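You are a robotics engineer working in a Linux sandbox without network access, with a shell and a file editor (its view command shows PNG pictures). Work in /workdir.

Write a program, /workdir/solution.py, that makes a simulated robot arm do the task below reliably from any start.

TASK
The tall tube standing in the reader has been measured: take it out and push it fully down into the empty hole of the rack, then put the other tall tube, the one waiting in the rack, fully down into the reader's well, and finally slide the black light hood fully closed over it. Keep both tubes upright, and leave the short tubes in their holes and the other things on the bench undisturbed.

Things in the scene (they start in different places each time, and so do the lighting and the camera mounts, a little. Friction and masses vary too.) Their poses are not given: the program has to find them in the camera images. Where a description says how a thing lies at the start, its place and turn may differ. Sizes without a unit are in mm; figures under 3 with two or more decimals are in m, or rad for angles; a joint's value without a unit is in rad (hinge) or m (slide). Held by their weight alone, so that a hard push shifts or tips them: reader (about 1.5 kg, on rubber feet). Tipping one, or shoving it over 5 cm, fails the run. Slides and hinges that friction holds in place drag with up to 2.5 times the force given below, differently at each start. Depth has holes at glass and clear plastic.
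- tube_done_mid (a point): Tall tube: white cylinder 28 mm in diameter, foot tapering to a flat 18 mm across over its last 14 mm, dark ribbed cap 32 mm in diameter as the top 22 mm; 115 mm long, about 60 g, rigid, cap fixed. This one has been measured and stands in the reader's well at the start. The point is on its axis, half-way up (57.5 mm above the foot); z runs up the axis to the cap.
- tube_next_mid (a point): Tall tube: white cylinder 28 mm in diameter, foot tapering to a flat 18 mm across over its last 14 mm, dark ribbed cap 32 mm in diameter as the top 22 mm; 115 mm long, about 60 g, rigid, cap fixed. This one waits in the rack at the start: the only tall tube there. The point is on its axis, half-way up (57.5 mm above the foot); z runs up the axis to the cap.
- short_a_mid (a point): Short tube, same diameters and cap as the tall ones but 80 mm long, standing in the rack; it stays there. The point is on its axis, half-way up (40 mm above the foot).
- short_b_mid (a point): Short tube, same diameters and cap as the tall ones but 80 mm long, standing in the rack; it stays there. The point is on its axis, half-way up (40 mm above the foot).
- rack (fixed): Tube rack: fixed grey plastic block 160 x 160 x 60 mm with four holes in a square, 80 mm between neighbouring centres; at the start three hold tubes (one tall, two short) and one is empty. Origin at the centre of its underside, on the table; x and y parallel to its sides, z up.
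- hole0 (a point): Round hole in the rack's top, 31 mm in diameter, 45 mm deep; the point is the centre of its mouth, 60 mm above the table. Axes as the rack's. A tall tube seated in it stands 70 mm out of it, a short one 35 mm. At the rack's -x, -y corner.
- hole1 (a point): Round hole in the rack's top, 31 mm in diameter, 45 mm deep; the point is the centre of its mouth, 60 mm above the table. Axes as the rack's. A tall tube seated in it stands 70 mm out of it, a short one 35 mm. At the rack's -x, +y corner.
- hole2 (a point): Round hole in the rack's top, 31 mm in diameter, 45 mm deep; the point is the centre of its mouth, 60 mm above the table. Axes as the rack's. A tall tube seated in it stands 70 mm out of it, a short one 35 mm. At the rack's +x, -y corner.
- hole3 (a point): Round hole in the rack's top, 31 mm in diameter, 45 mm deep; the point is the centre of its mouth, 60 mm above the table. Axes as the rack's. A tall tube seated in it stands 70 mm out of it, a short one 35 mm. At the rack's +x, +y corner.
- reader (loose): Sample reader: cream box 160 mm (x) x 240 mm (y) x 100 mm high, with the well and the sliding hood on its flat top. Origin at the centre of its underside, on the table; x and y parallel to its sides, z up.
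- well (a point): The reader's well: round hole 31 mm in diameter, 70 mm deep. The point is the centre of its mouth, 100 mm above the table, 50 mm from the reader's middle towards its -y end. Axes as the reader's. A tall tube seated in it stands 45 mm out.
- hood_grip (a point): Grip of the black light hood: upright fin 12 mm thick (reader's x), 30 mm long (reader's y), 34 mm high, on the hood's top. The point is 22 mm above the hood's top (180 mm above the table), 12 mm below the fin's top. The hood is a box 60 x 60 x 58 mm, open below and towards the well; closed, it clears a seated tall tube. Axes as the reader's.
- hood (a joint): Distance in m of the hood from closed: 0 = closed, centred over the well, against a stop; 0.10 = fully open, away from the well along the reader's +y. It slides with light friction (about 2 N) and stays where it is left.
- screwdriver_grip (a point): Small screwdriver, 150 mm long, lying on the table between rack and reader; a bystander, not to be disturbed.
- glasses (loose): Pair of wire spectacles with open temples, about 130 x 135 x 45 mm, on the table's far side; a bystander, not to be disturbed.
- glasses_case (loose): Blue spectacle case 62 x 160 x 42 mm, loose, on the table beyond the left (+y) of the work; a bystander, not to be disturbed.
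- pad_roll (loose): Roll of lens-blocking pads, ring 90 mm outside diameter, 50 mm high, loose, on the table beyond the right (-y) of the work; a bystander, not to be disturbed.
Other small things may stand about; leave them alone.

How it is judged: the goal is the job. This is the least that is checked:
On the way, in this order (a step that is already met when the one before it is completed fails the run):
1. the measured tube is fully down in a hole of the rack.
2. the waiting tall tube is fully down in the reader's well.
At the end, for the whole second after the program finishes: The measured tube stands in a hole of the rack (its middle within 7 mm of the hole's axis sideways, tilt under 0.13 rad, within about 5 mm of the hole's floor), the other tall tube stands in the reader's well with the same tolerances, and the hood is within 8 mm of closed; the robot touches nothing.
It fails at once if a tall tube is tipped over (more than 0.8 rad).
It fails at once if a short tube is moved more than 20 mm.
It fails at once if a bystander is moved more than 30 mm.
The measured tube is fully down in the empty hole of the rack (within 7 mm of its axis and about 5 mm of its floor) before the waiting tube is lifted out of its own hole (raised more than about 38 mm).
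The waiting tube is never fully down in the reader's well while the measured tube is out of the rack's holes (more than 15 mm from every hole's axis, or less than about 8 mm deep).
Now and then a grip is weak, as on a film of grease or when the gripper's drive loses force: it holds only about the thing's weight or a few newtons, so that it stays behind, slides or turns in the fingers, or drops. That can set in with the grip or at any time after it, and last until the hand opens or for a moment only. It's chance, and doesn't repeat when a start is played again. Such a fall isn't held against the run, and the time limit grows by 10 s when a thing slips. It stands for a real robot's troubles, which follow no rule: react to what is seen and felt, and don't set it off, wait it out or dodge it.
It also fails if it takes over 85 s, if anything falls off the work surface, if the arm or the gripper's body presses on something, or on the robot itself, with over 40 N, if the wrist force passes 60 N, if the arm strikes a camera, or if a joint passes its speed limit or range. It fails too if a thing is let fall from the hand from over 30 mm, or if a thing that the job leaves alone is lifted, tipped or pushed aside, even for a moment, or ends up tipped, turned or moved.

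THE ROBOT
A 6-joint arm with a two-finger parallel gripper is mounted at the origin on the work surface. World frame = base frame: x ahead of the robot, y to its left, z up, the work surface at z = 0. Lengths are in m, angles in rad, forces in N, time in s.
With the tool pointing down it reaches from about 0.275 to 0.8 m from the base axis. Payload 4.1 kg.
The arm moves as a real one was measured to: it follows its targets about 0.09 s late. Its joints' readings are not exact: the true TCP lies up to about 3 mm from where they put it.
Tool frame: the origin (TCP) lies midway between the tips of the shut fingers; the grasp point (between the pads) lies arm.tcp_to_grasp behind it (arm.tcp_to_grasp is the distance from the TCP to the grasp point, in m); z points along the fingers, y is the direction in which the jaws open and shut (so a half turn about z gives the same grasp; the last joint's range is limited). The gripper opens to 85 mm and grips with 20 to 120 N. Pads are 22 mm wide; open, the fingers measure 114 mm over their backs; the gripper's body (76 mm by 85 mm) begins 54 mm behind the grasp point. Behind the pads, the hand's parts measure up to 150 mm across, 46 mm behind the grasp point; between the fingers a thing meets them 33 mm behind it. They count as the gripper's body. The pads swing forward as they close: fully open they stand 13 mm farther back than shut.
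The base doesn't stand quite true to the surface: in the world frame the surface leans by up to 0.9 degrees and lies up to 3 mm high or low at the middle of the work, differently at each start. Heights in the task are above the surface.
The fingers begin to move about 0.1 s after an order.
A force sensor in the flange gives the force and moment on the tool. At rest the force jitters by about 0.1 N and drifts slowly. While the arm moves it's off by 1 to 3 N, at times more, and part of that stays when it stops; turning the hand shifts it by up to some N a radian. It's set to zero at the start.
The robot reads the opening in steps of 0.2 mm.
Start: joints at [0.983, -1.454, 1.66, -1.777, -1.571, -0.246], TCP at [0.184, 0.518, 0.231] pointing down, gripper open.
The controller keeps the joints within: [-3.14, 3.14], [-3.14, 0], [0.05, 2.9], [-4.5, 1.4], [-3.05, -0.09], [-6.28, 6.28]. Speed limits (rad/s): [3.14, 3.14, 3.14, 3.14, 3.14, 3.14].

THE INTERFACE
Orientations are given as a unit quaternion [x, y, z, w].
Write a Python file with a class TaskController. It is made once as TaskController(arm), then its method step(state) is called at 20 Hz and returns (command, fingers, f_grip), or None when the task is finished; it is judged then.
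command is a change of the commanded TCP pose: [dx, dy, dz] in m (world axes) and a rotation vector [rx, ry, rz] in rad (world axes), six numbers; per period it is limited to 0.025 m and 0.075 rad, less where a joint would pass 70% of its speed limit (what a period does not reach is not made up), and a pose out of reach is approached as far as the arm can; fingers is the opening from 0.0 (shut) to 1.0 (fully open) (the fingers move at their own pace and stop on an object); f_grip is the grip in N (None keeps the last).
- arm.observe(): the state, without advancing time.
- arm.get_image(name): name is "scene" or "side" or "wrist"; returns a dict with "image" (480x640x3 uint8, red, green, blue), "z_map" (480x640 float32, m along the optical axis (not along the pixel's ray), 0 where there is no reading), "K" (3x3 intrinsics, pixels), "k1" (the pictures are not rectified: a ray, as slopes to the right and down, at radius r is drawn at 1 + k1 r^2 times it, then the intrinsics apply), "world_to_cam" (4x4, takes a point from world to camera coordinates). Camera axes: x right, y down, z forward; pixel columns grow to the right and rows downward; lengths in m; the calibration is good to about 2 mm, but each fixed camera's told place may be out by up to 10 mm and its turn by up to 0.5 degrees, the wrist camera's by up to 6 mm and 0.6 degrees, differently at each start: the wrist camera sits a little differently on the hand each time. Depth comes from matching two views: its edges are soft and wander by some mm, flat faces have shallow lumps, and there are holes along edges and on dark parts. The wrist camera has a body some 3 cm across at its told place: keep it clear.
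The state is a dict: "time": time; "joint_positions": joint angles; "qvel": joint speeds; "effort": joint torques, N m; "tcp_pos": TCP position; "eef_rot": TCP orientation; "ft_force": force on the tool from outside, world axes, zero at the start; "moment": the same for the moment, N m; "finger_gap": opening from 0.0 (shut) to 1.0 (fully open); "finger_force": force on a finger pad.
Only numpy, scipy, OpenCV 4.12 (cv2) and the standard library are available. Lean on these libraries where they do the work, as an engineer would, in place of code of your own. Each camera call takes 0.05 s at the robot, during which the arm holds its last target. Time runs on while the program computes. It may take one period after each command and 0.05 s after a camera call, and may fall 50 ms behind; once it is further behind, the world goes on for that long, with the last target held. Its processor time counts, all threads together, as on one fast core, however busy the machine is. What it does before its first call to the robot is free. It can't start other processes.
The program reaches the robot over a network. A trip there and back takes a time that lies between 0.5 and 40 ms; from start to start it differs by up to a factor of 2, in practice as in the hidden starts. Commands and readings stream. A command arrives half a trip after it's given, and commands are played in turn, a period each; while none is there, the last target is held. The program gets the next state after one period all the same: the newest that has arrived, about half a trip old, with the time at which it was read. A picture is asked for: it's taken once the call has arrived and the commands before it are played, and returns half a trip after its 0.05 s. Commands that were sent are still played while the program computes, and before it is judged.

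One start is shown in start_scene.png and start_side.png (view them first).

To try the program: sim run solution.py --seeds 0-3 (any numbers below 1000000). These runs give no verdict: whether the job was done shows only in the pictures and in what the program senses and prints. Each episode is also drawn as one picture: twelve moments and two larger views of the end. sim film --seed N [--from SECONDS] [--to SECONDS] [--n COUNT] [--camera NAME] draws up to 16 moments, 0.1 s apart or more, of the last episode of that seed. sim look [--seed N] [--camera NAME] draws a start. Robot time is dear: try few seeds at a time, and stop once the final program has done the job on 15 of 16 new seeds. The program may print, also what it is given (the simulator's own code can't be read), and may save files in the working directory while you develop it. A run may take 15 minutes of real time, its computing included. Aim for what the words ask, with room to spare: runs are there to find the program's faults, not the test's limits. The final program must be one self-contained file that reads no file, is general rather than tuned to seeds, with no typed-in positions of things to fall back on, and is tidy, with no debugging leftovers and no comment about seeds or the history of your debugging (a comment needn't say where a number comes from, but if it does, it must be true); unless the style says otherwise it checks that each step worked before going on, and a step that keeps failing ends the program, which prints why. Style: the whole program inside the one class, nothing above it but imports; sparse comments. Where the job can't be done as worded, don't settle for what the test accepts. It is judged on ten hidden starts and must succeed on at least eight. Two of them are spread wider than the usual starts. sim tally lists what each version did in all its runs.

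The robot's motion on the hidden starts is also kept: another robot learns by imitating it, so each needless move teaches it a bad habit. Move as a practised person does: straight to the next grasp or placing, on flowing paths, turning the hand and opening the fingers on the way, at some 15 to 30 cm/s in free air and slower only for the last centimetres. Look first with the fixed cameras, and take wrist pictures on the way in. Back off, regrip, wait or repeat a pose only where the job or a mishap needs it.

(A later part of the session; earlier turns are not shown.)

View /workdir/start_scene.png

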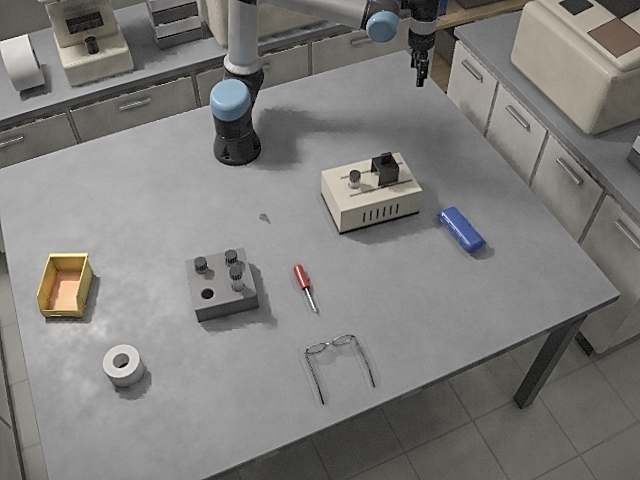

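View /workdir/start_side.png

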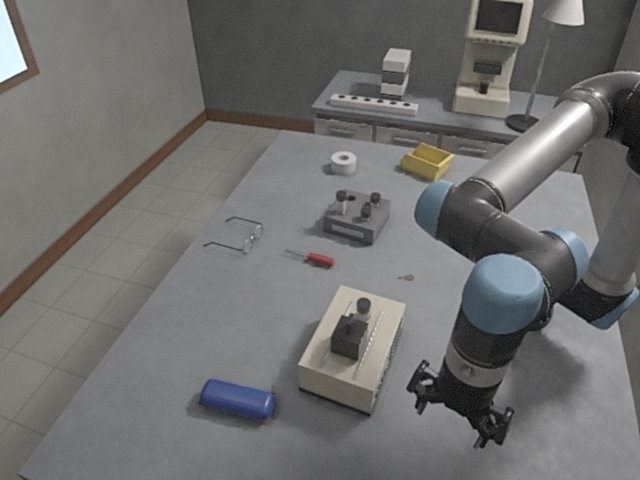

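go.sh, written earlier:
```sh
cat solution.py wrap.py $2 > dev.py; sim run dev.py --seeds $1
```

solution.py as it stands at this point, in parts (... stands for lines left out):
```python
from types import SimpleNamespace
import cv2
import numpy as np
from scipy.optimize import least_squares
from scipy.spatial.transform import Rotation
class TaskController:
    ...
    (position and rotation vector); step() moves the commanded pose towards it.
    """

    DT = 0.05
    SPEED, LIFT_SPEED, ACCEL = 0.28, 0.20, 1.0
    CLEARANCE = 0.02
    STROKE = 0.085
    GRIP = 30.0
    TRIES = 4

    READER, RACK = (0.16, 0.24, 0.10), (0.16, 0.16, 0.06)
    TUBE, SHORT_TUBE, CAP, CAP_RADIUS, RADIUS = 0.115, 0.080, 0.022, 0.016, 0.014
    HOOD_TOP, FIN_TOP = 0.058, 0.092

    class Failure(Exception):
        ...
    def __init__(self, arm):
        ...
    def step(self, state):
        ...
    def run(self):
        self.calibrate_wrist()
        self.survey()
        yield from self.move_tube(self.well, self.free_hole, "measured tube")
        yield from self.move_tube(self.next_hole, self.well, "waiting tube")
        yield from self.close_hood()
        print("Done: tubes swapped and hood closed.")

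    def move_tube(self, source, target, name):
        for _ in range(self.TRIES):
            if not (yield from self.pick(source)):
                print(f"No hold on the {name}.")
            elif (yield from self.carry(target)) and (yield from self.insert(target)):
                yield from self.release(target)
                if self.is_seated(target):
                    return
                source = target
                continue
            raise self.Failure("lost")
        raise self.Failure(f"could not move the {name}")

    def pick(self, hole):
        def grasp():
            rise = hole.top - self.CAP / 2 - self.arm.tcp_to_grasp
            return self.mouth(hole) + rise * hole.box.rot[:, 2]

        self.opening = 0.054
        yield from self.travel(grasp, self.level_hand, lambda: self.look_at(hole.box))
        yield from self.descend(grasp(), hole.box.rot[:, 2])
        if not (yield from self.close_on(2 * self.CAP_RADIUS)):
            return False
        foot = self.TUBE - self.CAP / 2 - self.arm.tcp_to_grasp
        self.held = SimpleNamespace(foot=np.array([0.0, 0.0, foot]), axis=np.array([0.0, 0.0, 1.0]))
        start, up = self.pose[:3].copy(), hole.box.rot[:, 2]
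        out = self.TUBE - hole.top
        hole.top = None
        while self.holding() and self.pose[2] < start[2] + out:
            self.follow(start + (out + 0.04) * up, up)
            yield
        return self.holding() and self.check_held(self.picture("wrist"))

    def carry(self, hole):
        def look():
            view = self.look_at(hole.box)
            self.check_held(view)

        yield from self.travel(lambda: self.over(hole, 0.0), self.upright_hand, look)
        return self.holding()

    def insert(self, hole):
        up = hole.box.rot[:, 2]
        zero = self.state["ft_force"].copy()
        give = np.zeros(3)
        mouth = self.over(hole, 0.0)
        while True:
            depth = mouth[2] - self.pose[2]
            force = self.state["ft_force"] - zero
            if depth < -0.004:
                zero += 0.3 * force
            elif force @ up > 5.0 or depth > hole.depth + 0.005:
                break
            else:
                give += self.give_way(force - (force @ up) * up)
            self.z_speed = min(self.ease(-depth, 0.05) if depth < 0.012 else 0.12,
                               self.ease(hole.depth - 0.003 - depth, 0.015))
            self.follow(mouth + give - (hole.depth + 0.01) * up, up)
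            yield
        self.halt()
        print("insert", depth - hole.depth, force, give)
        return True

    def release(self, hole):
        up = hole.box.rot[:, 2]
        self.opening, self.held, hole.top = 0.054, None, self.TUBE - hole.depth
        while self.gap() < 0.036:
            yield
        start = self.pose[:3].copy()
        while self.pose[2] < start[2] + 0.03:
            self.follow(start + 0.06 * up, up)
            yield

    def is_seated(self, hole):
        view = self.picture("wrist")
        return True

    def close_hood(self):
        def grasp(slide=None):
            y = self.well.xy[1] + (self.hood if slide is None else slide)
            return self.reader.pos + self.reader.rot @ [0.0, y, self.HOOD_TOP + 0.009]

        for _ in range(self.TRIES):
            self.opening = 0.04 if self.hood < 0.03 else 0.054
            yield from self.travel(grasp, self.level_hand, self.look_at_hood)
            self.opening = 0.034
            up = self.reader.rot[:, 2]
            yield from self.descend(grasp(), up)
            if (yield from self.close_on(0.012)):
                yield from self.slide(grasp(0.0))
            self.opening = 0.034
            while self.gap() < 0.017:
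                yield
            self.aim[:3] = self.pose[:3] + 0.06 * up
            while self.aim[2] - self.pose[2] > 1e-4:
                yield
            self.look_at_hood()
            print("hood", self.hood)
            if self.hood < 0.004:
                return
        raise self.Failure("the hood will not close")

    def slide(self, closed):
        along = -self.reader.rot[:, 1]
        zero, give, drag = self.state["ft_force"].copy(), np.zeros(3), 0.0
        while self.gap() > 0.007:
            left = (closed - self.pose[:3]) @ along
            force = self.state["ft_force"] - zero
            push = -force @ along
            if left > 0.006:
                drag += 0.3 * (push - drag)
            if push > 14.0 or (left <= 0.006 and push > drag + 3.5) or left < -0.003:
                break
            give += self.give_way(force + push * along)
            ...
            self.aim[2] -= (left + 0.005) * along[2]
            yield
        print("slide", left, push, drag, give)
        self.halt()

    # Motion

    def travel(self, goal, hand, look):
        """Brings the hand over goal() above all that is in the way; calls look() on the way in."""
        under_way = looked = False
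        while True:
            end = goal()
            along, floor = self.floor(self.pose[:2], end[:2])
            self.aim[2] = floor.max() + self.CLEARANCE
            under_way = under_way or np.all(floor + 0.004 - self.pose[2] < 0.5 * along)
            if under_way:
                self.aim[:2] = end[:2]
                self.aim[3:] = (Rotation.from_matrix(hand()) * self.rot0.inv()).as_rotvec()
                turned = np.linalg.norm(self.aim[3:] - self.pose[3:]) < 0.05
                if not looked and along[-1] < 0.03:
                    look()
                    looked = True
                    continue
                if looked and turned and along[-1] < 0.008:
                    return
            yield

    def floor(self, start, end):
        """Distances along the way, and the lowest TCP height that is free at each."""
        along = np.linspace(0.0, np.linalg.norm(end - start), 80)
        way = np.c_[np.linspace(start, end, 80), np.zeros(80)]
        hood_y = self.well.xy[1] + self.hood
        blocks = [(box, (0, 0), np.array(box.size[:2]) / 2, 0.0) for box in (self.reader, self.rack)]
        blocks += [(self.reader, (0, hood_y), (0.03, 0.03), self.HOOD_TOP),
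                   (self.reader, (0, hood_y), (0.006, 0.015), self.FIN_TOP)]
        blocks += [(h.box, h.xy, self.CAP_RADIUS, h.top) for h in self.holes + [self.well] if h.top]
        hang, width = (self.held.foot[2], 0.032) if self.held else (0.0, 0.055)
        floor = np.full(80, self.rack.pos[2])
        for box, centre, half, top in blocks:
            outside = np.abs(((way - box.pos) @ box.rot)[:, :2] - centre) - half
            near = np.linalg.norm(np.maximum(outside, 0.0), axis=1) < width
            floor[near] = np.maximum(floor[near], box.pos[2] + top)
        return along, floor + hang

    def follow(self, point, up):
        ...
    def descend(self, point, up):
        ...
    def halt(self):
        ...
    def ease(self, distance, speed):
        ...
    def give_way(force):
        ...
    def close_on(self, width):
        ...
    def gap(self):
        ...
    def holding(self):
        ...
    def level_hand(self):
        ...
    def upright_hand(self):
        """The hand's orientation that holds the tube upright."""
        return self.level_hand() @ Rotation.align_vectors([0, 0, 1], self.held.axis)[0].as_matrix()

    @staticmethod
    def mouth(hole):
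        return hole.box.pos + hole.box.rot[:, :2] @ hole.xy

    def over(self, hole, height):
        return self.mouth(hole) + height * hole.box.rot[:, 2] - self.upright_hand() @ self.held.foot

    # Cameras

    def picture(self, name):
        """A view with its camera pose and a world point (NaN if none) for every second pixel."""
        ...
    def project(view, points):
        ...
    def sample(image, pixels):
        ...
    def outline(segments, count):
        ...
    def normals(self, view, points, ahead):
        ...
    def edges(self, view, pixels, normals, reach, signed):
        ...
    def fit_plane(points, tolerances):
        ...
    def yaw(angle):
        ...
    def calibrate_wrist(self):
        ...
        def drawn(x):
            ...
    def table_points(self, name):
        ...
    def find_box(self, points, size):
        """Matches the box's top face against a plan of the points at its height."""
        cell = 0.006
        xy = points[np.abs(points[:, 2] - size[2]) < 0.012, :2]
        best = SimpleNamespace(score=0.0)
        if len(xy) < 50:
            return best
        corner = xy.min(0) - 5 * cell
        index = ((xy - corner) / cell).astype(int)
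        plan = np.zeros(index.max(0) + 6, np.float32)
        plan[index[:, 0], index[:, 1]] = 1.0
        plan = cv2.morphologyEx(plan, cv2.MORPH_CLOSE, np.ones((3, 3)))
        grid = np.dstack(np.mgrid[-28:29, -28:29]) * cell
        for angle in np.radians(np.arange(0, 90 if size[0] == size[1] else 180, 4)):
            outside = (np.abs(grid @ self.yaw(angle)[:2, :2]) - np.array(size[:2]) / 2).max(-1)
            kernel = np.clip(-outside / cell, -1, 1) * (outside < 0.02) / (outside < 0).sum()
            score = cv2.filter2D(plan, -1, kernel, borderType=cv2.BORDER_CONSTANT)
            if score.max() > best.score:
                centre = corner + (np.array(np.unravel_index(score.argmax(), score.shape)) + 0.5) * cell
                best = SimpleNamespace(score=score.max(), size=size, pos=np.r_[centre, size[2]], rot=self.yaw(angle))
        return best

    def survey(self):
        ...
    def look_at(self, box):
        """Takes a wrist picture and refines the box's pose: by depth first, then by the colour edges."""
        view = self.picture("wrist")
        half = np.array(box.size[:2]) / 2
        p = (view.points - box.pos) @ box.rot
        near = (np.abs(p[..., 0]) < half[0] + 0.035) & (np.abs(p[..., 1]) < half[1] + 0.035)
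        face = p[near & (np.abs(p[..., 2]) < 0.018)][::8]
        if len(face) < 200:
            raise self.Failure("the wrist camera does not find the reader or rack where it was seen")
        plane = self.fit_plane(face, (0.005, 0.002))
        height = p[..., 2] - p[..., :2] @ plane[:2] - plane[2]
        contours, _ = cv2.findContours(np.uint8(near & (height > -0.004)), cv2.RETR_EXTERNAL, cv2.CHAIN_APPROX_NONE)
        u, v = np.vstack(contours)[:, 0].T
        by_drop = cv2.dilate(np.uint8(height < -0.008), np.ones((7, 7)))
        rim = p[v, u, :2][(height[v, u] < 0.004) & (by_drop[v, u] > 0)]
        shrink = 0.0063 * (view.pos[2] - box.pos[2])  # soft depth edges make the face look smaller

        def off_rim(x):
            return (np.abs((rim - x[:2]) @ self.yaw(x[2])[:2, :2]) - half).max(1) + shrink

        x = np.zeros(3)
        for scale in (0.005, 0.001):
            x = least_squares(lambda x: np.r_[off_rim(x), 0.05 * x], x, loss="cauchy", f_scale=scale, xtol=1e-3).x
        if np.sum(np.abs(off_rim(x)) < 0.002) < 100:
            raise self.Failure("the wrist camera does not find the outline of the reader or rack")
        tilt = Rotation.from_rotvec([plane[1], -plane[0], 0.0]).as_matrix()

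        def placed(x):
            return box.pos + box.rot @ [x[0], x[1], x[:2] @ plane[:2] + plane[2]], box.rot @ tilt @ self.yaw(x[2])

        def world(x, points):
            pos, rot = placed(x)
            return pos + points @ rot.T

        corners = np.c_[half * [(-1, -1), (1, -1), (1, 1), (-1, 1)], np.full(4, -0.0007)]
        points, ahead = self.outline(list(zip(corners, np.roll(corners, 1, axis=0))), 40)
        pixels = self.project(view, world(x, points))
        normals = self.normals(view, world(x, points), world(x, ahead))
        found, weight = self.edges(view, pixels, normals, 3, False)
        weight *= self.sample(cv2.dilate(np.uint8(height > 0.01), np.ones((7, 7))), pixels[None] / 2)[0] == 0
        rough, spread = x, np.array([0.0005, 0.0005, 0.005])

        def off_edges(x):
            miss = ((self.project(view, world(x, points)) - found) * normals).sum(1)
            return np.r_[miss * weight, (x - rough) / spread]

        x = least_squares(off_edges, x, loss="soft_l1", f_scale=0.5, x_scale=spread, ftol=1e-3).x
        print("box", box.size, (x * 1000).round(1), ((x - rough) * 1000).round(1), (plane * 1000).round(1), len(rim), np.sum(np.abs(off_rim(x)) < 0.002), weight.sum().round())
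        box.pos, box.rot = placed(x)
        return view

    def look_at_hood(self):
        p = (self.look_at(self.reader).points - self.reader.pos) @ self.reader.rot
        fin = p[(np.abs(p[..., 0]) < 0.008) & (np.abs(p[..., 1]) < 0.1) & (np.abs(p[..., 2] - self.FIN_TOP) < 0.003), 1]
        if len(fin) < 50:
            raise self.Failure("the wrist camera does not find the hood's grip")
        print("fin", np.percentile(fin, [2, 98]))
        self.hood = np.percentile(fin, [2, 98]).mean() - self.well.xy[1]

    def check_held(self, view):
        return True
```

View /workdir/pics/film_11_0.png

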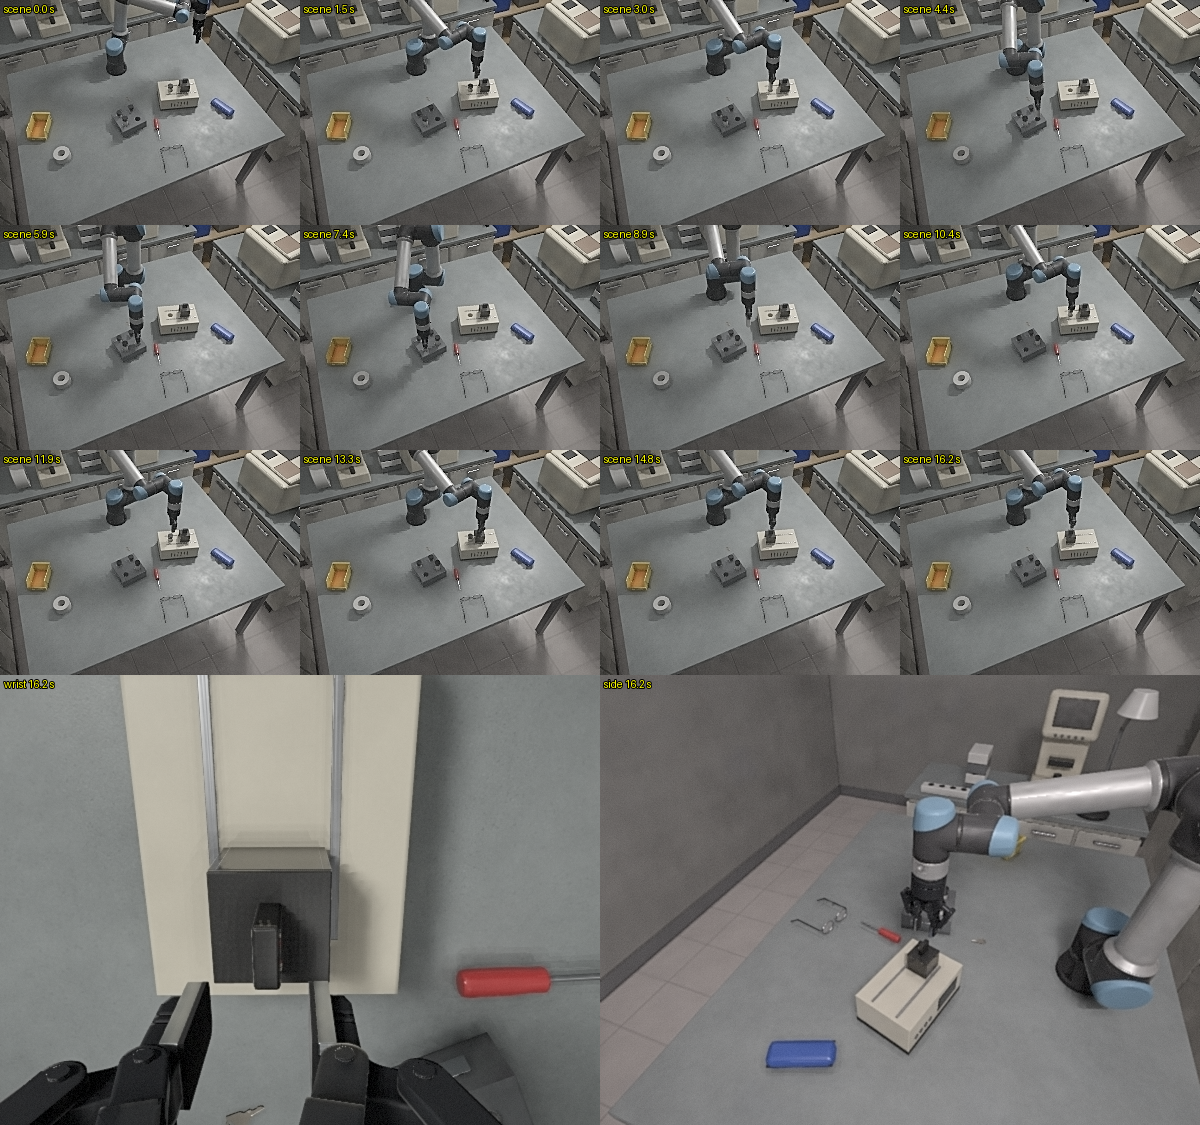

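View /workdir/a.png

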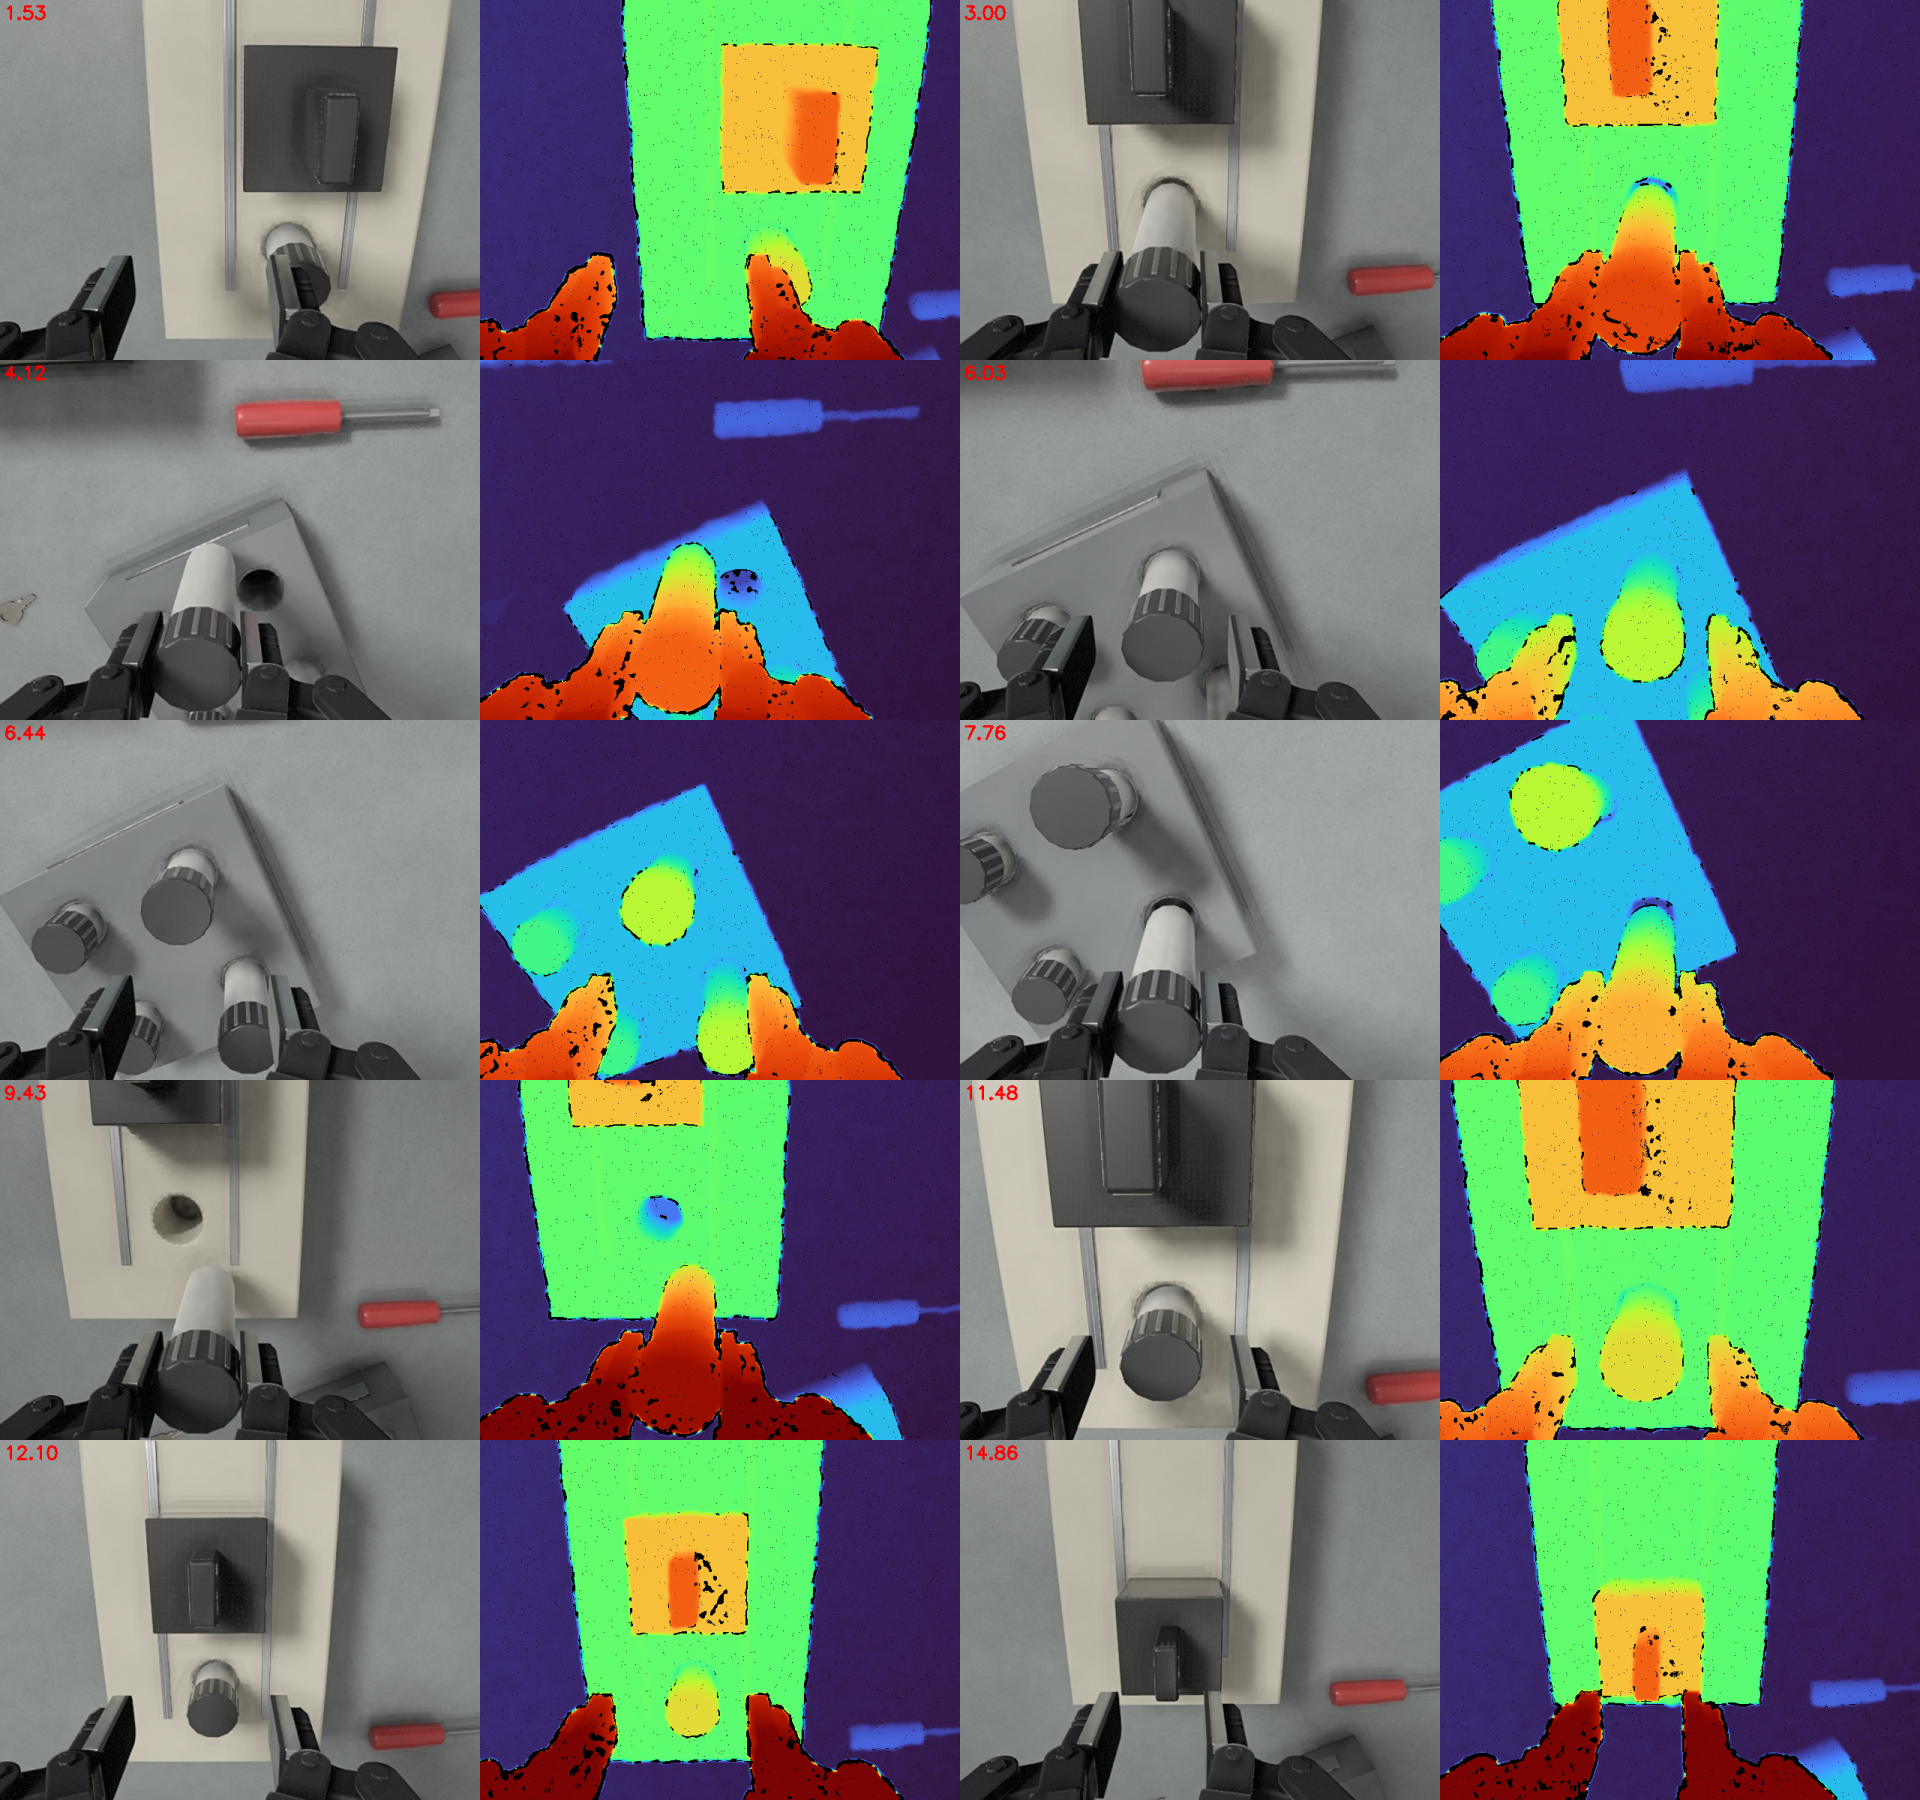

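```bash
cd /workdir; python3 - <<'E'
s=open('solution.py').read()
s=s.replace('''    def check_held(self, view):
        return True
''','''    def off_tube(self, points, top, axis):
        """Signed distance of points from a tube's surface; axis runs from the cap's top to the foot."""
        along = ((points - top) * axis).sum(-1)
        radial = np.sqrt(np.maximum(((points - top) ** 2).sum(-1) - along ** 2, 0.0))
        cap = np.maximum(radial - self.CAP_RADIUS, np.abs(along - self.CAP / 2) - self.CAP / 2)
        radius = np.interp(along, [self.TUBE - 0.014, self.TUBE], [self.RADIUS, 0.009])
        return np.minimum(cap, np.maximum(radial - radius, np.abs(along - self.TUBE / 2) - self.TUBE / 2))

    def fit_tube(self, points, tops, axes):
        """Fits a tall tube to the points, starting from the best of the guesses; None if none is there."""
        if len(points) < 60:
            return None
        few = points[::len(points) // 250 + 1]
        best = np.minimum(np.abs(self.off_tube(few, tops[:, None], axes[:, None])), 0.005).sum(1).argmin()
        top, axis = tops[best], axes[best]
        points = points[np.abs(self.off_tube(points, top, axis)) < 0.008]
        if len(points) < 60:
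            return None
        points = points[::len(points) // 600 + 1]
        across = np.linalg.svd(axis[None])[2][1:]

        def placed(x):
            turned = axis + x[3:] @ across / self.TUBE
            return top + x[:3], turned / np.linalg.norm(turned)

        x = least_squares(lambda x: np.r_[self.off_tube(points, *placed(x)), 0.1 * x], np.zeros(5),
                          loss="cauchy", f_scale=0.001, ftol=1e-3, max_nfev=15).x
        top, axis = placed(x)
        on = points[np.abs(self.off_tube(points, top, axis)) < 0.002]
        print("  tube fit", len(on), len(points))
        if len(on) < 50 or len(on) < 0.6 * len(points):
            return None
        return SimpleNamespace(top=top, axis=axis, foot=top + self.TUBE * axis)

    def check_held(self, view):
        """Measures the tube in the tool frame. Returns how far its foot has shifted, None if it is not seen."""
        p = (view.points - view.tool_pos) @ view.tool_rot
        grasp = np.array([0.0, 0.0, -self.arm.tcp_to_grasp])
        p = p[(np.abs(p[..., 1]) < 0.012) & (p[..., 2] > -0.045) & (((p - grasp) ** 2).sum(-1) < 0.125 ** 2)]
        pitch, slid = (a.reshape(-1, 1) for a in np.meshgrid(np.arange(-12, 13) * 0.07, np.arange(-2, 8) * 0.004))
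        pitch += np.arctan2(self.held.axis[0], self.held.axis[2])
        axes = np.c_[np.sin(pitch), 0 * pitch, np.cos(pitch)]
        tube = self.fit_tube(p, grasp + (slid - self.CAP / 2) * axes, axes)
        if tube is None:
            return None
        print("held", tube.top * 1000, tube.axis, tube.foot * 1000)
        shift = np.linalg.norm(tube.foot - self.held.foot)
        self.held = tube
        return shift

    def tube_in(self, view, hole):
        """The tall tube that stands in the hole, or None."""
        up = hole.box.rot[:, 2]
        p = (view.points - self.mouth(hole)) @ hole.box.rot
        p = view.points[(p[..., 0] ** 2 + p[..., 1] ** 2 < 0.03 ** 2) & (p[..., 2] > 0.006) & (p[..., 2] < 0.12)]
        p = p[np.abs((p - view.tool_pos) @ view.tool_rot[:, 1]) < self.gap() / 2 - 0.004]
        heights = np.arange(self.TUBE - hole.depth, self.TUBE, 0.005)[:, None]
        return self.fit_tube(p, self.mouth(hole) + heights * up, np.tile(-up, (len(heights), 1)))
''')
open('solution.py','w').write(s)
E
cat > t6.py <<'E'
import pickle,sys,time,numpy as np
from solution import *
np.set_printoptions(precision=3,suppress=True,linewidth=170)
log,fr=pickle.load(open(f'data/r0.pkl','rb'))
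class A:
    tcp_to_grasp=.0187;i=0
    def observe(s):return log[0][0]
    def get_image(s,n): return fr[s.i][2]
a=A();c=TaskController(a);c.calibrate_wrist();a.i=1;c.survey()
a.i=2;c.look_at(c.reader);a.i=4;c.look_at(c.rack)
for i in(3,4,7,8):
    a.i=i;c.held=SimpleNamespace(foot=np.array([0,0,.0853]),axis=np.array([0,0,1.]));v=c.picture('wrist');t=time.time();print(c.check_held(v),time.time()-t)
c.state=dict(finger_gap=.63)
for i,h in((5,c.free_hole),(9,c.well)):
    a.i=i;t=c.tube_in(c.picture('wrist'),h);print((t.top-c.mouth(h))@h.box.rot*1e3,t.axis@h.box.rot)
E
OMP_NUM_THREADS=1 python3 t6.py
```

```text
mount [ 2.407 -3.984  2.522 -7.823  2.3    3.623] 1.0
survey 0.65974176 0.6785983 [0.007 0.032 0.038 0.07 ] 62 -0.04397607291099586
box (0.16, 0.24, 0.1) [ 7.5 -1.  -3.1] [-0.2 -1.   0.3] [-2.3  8.1  4.1] 513 479 84.0
box (0.16, 0.16, 0.06) [10.6 -3.7 76.9] [-0.2  0.  -1.3] [-0.9  5.   0.7] 271 260 53.0
  tube fit 518 537
held [  0.318  -0.371 -29.304] [-0.003  0.     1.   ] [ 0.014 -0.323 85.696]
0.000511013213194378 0.028849363327026367
  tube fit 531 534
held [  0.427  -0.254 -29.25 ] [-0.004 -0.001  1.   ] [-0.087 -0.374 85.749]
0.0005906910224800622 0.0318758487701416
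  tube fit 529 544
held [ -0.705  -0.422 -29.468] [-0.003  0.001  1.   ] [-1.024 -0.284 85.531]
0.0010870198740866182 0.03605985641479492
  tube fit 594 598
held [ -0.596  -0.39  -29.449] [-0.005 -0.     1.   ] [-1.125 -0.406 85.549]
0.0012222035005185706 0.027220487594604492
  tube fit 570 581
[ 0.09  -0.958 69.959] [ 0.003  0.001 -1.   ]
  tube fit 589 598
[-0.329 -0.989 44.561] [ 0.003 -0.004 -1.   ]
```

```bash
cd /workdir; python3 - <<'E'
s=open('solution.py').read()
a=s.index('    def move_tube(');b=s.index('    def close_hood(')
s=s[:a]+'''    def move_tube(self, source, target, name):
        hole, tube = source, None
        for _ in range(self.TRIES):
            if (yield from self.pick(hole, tube)):
                hole = target
                yield from self.put(target)
            yield from self.let_go(hole)
            hole, tube = yield from self.find_tube(hole, source, target)
            if hole is target and self.is_seated(tube, hole):
                return
            print(f"The {name} is not in place; taking it again.")
        raise self.Failure(f"the {name} could not be put in place in {self.TRIES} tries")

    def pick(self, hole, tube):
        """Draws a tube out of its hole; one that slides in the fingers is put back."""
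        def grasp():
            top = tube.top if tube else self.mouth(hole) + hole.top * hole.box.rot[:, 2]
            return top - (self.CAP / 2 + self.arm.tcp_to_grasp) * up()

        def up():
            return -tube.axis if tube else hole.box.rot[:, 2]

        def hand():
            level = self.level_hand()
            return Rotation.align_vectors(-up(), level[:, 2])[0].as_matrix() @ level

        self.opening = self.TUBE_OPENING
        yield from self.travel(grasp, hand, None if tube else lambda: self.look_at(hole.box))
        yield from self.descend(grasp(), up())
        if not (yield from self.close_on(2 * self.CAP_RADIUS)):
            return False
        axis = np.array([0.0, 0.0, 1.0])
        self.held = SimpleNamespace(axis=axis, foot=(self.TUBE - self.CAP / 2 - self.arm.tcp_to_grasp) * axis)
        start, out, hole.top = grasp(), self.TUBE - hole.top, None
        while self.holding() and self.pose[2] < start[2] + out:
            self.follow(start + (out + 0.04) * up(), up())
            yield
        if not self.holding():
            return False
        if self.check_held(self.picture("wrist")) < 0.006:
            return True
        print("The tube is slipping; putting it back.")
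        yield from self.put(hole)
        return False

    def put(self, hole):
        for _ in range(self.TRIES):
            yield from self.travel(lambda: self.over(hole), self.upright_hand,
                                   lambda: self.check_held(self.look_at(hole.box)))
            if not self.holding() or (yield from self.insert(hole)):
                return
            print("The tube met the rim; lifting it to try again.")
        raise self.Failure("the tube will not go into the hole")

    def insert(self, hole):
        """Lowers the tube until it meets the floor. False if it stuck well short of it."""
        up, mouth = hole.box.rot[:, 2], self.over(hole)
        zero, give = self.state["ft_force"].copy(), np.zeros(3)
        while self.holding():
            depth = mouth[2] - self.pose[2]
            force = self.state["ft_force"] - zero
            if depth < -0.004:
                zero += 0.3 * force
            elif force @ up > (3.5 if depth > hole.depth - 0.002 else 7.0) or depth > hole.depth + 0.004:
                self.halt()
                self.aim[2] = max(self.state["tcp_pos"][2], self.pose[2])
                print("insert", depth - hole.depth, force, give)
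                if depth > hole.depth - 0.006:
                    return True
                yield
                self.check_held(self.picture("wrist"))
                return self.over(hole)[2] - self.aim[2] > hole.depth - 0.02
            else:
                give += self.give_way(force - (force @ up) * up)
            self.z_speed = min(self.ease(-depth, 0.05) if depth < 0.012 else 0.12,
                               self.ease(hole.depth - 0.001 - depth, 0.01))
            self.follow(mouth + give - (hole.depth + 0.01) * up, up)
            yield
        return True

    def let_go(self, hole):
        """Opens the hand and raises it just clear of a tube in the hole."""
        if not self.holding():
            self.halt()
        self.opening, self.held = self.TUBE_OPENING, None
        while self.gap() < 2 * self.CAP_RADIUS + 0.004:
            yield
        up, start = hole.box.rot[:, 2], self.aim[:3].copy()
        clear = self.mouth(hole)[2] + self.TUBE - hole.depth
        while self.pose[2] < clear:
            self.follow(start + (clear + self.CLEARANCE - start[2]) * up, up)
            yield

    def find_tube(self, last, source, target):
        view = self.picture("wrist")
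        for hole in (last, source if last is target else target):
            tube = self.tube_in(view, hole)
            if tube:
                hole.top = (tube.top - self.mouth(hole)) @ hole.box.rot[:, 2]
                return hole, tube
        raise self.Failure("the tube has fallen")

    def is_seated(self, tube, hole):
        middle = ((tube.top + tube.foot) / 2 - self.mouth(hole)) @ hole.box.rot
        print("seat", middle * 1000, tube.axis @ hole.box.rot)
        return (np.linalg.norm(middle[:2]) < 0.005 and middle[2] < self.TUBE / 2 - hole.depth + 0.003
                and -tube.axis @ hole.box.rot[:, 2] > np.cos(0.11))

'''+s[b:]
s=s.replace("    GRIP = 30.0\n","    TUBE_OPENING, FIN_OPENING = 0.054, 0.036\n    GRIP = 20.0\n")
s=s.replace('''    def over(self, hole, height):
        return self.mouth(hole) + height * hole.box.rot[:, 2] - self''','''    def over(self, hole):
        """The TCP position that has the held tube's foot in the hole's mouth."""
        return self.mouth(hole) - self''')
s=s.replace('''Returns how far its foot has shifted, None if it is not seen."""''','''Returns how far its foot has shifted."""''')
s=s.replace('''        if tube is None:
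            return None
        print("held"''','''        if tube is None:
            print("held not seen")
            return np.inf
        print("held"''')
a=s.index('    def travel(');b=s.index('    def floor(')
s=s[:a]+'''    def travel(self, goal, hand, look=None):
        """Brings the hand over goal() above all that is in the way; calls look() on the way in."""
        under_way = False
        while self.held is None or self.holding():
            end = goal()[:2]
            via = self.round_base(self.pose[:2], end)
            along, floor = self.floor(self.pose[:2], via)
            self.aim[2] = floor.max() + self.CLEARANCE
            under_way = under_way or np.all(floor + 0.004 - self.pose[2] < 0.5 * along)
            if under_way:
                self.aim[:2] = via
                self.aim[3:] = (Rotation.from_matrix(hand()) * self.rot0.inv()).as_rotvec()
                left = np.linalg.norm(end - self.pose[:2])
                if look and left < 0.03:
                    look()
                    look = None
                    continue
                if left < 0.008 and np.linalg.norm(self.aim[3:] - self.pose[3:]) < 0.03:
                    return
            yield

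    @staticmethod
    def round_base(start, end):
        """The end, swung outwards about the start while the straight way would come too near the base."""
        way, radius = end - start, np.linalg.norm(start)
        keep_out = min(0.32, 0.99 * radius, 0.99 * np.linalg.norm(end))
        nearest = start + np.clip(-start @ way / (way @ way + 1e-12), 0.0, 1.0) * way
        if np.linalg.norm(nearest) >= keep_out:
            return end
        heading = np.arctan2(-start[1], -start[0])
        heading += np.copysign(np.arcsin(keep_out / radius), way[0] * start[1] - way[1] * start[0])
        return start + np.linalg.norm(way) * np.array([np.cos(heading), np.sin(heading)])

'''+s[b:]
s=s.replace("axis=1) < width\n","axis=1) < width + box.doubt\n")
s=s.replace("size=size, pos=np.r_[centre, size[2]], rot=self.yaw(angle))","size=size, doubt=0.02,\n                                       pos=np.r_[centre, size[2]], rot=self.yaw(angle))")
s=s.replace("        box.pos, box.rot = placed(x)\n","        (box.pos, box.rot), box.doubt = placed(x), 0.0\n")
s=s.replace('''            self.opening = 0.04 if self.hood < 0.03 else 0.054
''','''            self.opening = self.FIN_OPENING
''').replace('''            self.opening = 0.034
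            up =''','''            up =''').replace("self.opening = 0.034","self.opening = self.FIN_OPENING")
open('solution.py','w').write(s)
E
bash go.sh 1-4
```

```text
seed 1: stopped at 9.16 s: the program stopped with an error, or used up its computing time (9.16 s, 0.06 s of it while the program computed)
  peaks (forces smoothed over 0.04 s; joint_speed as a share of its limit): {'wrist_N': 14.13, 'joint_speed': 0.47}
  printed:
    Traceback (most recent call last):
      File "/workdir/dev.py", line 638, in step
        try: r=super().step(st)
               ~~~~~~~~~~~~^^^^
      File "/workdir/dev.py", line 48, in step
        next(self.job)
        ~~~~^^^^^^^^^^
      File "/workdir/dev.py", line 71, in run
        yield from self.move_tube(self.well, self.free_hole, "measured tube")
      File "/workdir/dev.py", line 83, in move_tube
        hole, tube = yield from self.find_tube(hole, source, target)
        ^^^^^^^^^^
    TypeError: cannot unpack non-iterable NoneType object
    mount [ 1.6505  2.4029  1.7006 -3.4934  1.6641  3.4407] 1.0
    survey 0.6820168 0.7355778 [0.0039 0.0311 0.0312 0.0572] 139 0.047425397808031164
    box (0.16, 0.24, 0.1) [-3.1  5.8 69.8] [ 0.1 -0.7  0.2] [-11.5  -0.1  -1.9] 490 461 94.0
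      tube fit 527 549
    held [  1.0491  -0.1687 -29.8003] [ 0.0015 -0.0058  1.    ] [ 1.2212 -0.8387 85.1976]
    box (0.16, 0.16, 0.06) [  4.1  11.4 -12.9] [0.1 0.1 2.1] [-2.4 11.3 -1.6] 349 333 63.0
      tube fit 526 531
    held [  1.0111  -0.2495 -29.793 ] [ 0.0014 -0.0015  1.    ] [ 1.1702 -0.4204 85.2068]
    insert 0.000998321879652972 [-2.1719 -0.8535 10.9893] [0. 0. 0.]
      tube fit 545 558
    log 4
seed 2: stopped at 6.96 s: the program stopped with an error, or used up its computing time (6.96 s, 0.05 s of it while the program computed)
  peaks (forces smoothed over 0.04 s; joint_speed as a share of its limit): {'wrist_N': 9.23, 'joint_speed': 0.21}
  printed:
    Traceback (most recent call last):
      File "/workdir/dev.py", line 638, in step
        try: r=super().step(st)
               ~~~~~~~~~~~~^^^^
      File "/workdir/dev.py", line 48, in step
        next(self.job)
        ~~~~^^^^^^^^^^
      File "/workdir/dev.py", line 71, in run
        yield from self.move_tube(self.well, self.free_hole, "measured tube")
      File "/workdir/dev.py", line 83, in move_tube
        hole, tube = yield from self.find_tube(hole, source, target)
        ^^^^^^^^^^
    TypeError: cannot unpack non-iterable NoneType object
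    mount [ 4.0037 -1.8612  0.0579  4.8412  0.259  -2.457 ] 1.0
    survey 0.64066076 0.7412387 [0.0033 0.0345 0.0395 0.0749] 58 -0.04644808895122024
    box (0.16, 0.24, 0.1) [ 3.3 -6.2 42.4] [ 0.7 -1.9 -3. ] [ 0.  10.5  0.5] 517 436 101.0
      tube fit 512 528
    held [  1.3292  -0.259  -29.5801] [-0.0024 -0.003   1.    ] [ 1.0568 -0.6052 85.4191]
    box (0.16, 0.16, 0.06) [ -7.   -8.3 -11.2] [-0.5 -0.1  1.6] [ 9.4  0.4 -3.4] 440 421 115.0
      tube fit 582 587
    held [  1.3485  -0.0047 -29.4952] [-0.0004 -0.0094  1.    ] [ 1.297  -1.0851 85.4997]
    insert 0.001124003783554317 [-1.1641  0.518   8.387 ] [0. 0. 0.]
      tube fit 529 540
    log 3
seed 3: stopped at 9.42 s: the program stopped with an error, or used up its computing time (9.42 s, 0.05 s of it while the program computed)
  peaks (forces smoothed over 0.04 s; joint_speed as a share of its limit): {'wrist_N': 9.39, 'joint_speed': 0.43}
  printed:
    Traceback (most recent call last):
      File "/workdir/dev.py", line 638, in step
        try: r=super().step(st)
               ~~~~~~~~~~~~^^^^
      File "/workdir/dev.py", line 48, in step
        next(self.job)
        ~~~~^^^^^^^^^^
      File "/workdir/dev.py", line 71, in run
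        yield from self.move_tube(self.well, self.free_hole, "measured tube")
      File "/workdir/dev.py", line 83, in move_tube
        hole, tube = yield from self.find_tube(hole, source, target)
        ^^^^^^^^^^
    TypeError: cannot unpack non-iterable NoneType object
    mount [-1.2839 -1.9081  3.2084 -3.0475  2.2684  1.3301] 1.0
    survey 0.7046534 0.7570005 [0.0018 0.0319 0.033  0.0666] 87 0.038642707273245536
    box (0.16, 0.24, 0.1) [-6.6  2.4 56.5] [ 0.1 -0.9 -0.9] [12.2  2.6 -4.2] 508 475 95.0
      tube fit 529 547
    held [  0.7013  -0.16   -29.459 ] [ 0.0002 -0.0012  1.    ] [ 0.7232 -0.294  85.5409]
    box (0.16, 0.16, 0.06) [  3.8   7.6 -20.9] [-0.3 -0.2 -0.8] [  5.4 -13.3  -2.9] 419 400 117.0
      tube fit 529 532
    held [  0.775   -0.0653 -29.4264] [-0.0017  0.0005  1.    ] [ 0.5798 -0.0051 85.5734]
    insert 0.0011184523181735628 [-1.4317  0.2027  7.3859] [0. 0. 0.]
      tube fit 547 558
    log 2
seed 4: stopped at 7.85 s: the program stopped with an error, or used up its computing time (7.85 s)
  peaks (forces smoothed over 0.04 s; joint_speed as a share of its limit): {'wrist_N': 7.12, 'joint_speed': 0.2}
  printed:
    Traceback (most recent call last):
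      File "/workdir/dev.py", line 638, in step
        try: r=super().step(st)
               ~~~~~~~~~~~~^^^^
      File "/workdir/dev.py", line 48, in step
        next(self.job)
        ~~~~^^^^^^^^^^
      File "/workdir/dev.py", line 71, in run
        yield from self.move_tube(self.well, self.free_hole, "measured tube")
      File "/workdir/dev.py", line 83, in move_tube
        hole, tube = yield from self.find_tube(hole, source, target)
        ^^^^^^^^^^
    TypeError: cannot unpack non-iterable NoneType object
    mount [-1.3403 -1.8326 -4.0135 -5.5284  0.0848  5.1318] 1.0
    survey 0.7037739 0.7345671 [0.0039 0.0331 0.0345 0.0732] 85 -0.03966091263679831
    box (0.16, 0.24, 0.1) [ 1.5 12.3 36.8] [-0.2 -0.2  0.9] [-3.7 -8.1  1.4] 474 454 85.0
      tube fit 538 558
    held [  0.2395   0.0381 -28.9555] [-0.005   0.0017  1.    ] [-0.331   0.2316 86.0429]
    box (0.16, 0.16, 0.06) [ 5.8 -8.1 57.5] [-0.4 -0.4 -2.4] [-7.7  2.8  2.8] 410 386 121.0
      tube fit 538 541
    held [  0.3069  -0.1081 -29.0341] [-0.0043  0.0035  1.    ] [-0.1849  0.2889 85.9641]
    insert 0.0015951963996407165 [-0.3457  0.7461  6.4417] [0. 0. 0.]
      tube fit 501 509
    log 1
seed 1 drawn, picture: /workdir/pics/film_15_1.png
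seed 2 drawn, picture: /workdir/pics/film_15_2.png
seed 3 drawn, picture: /workdir/pics/film_15_3.png
seed 4 drawn, picture: /workdir/pics/film_15_4.png
4 run
```

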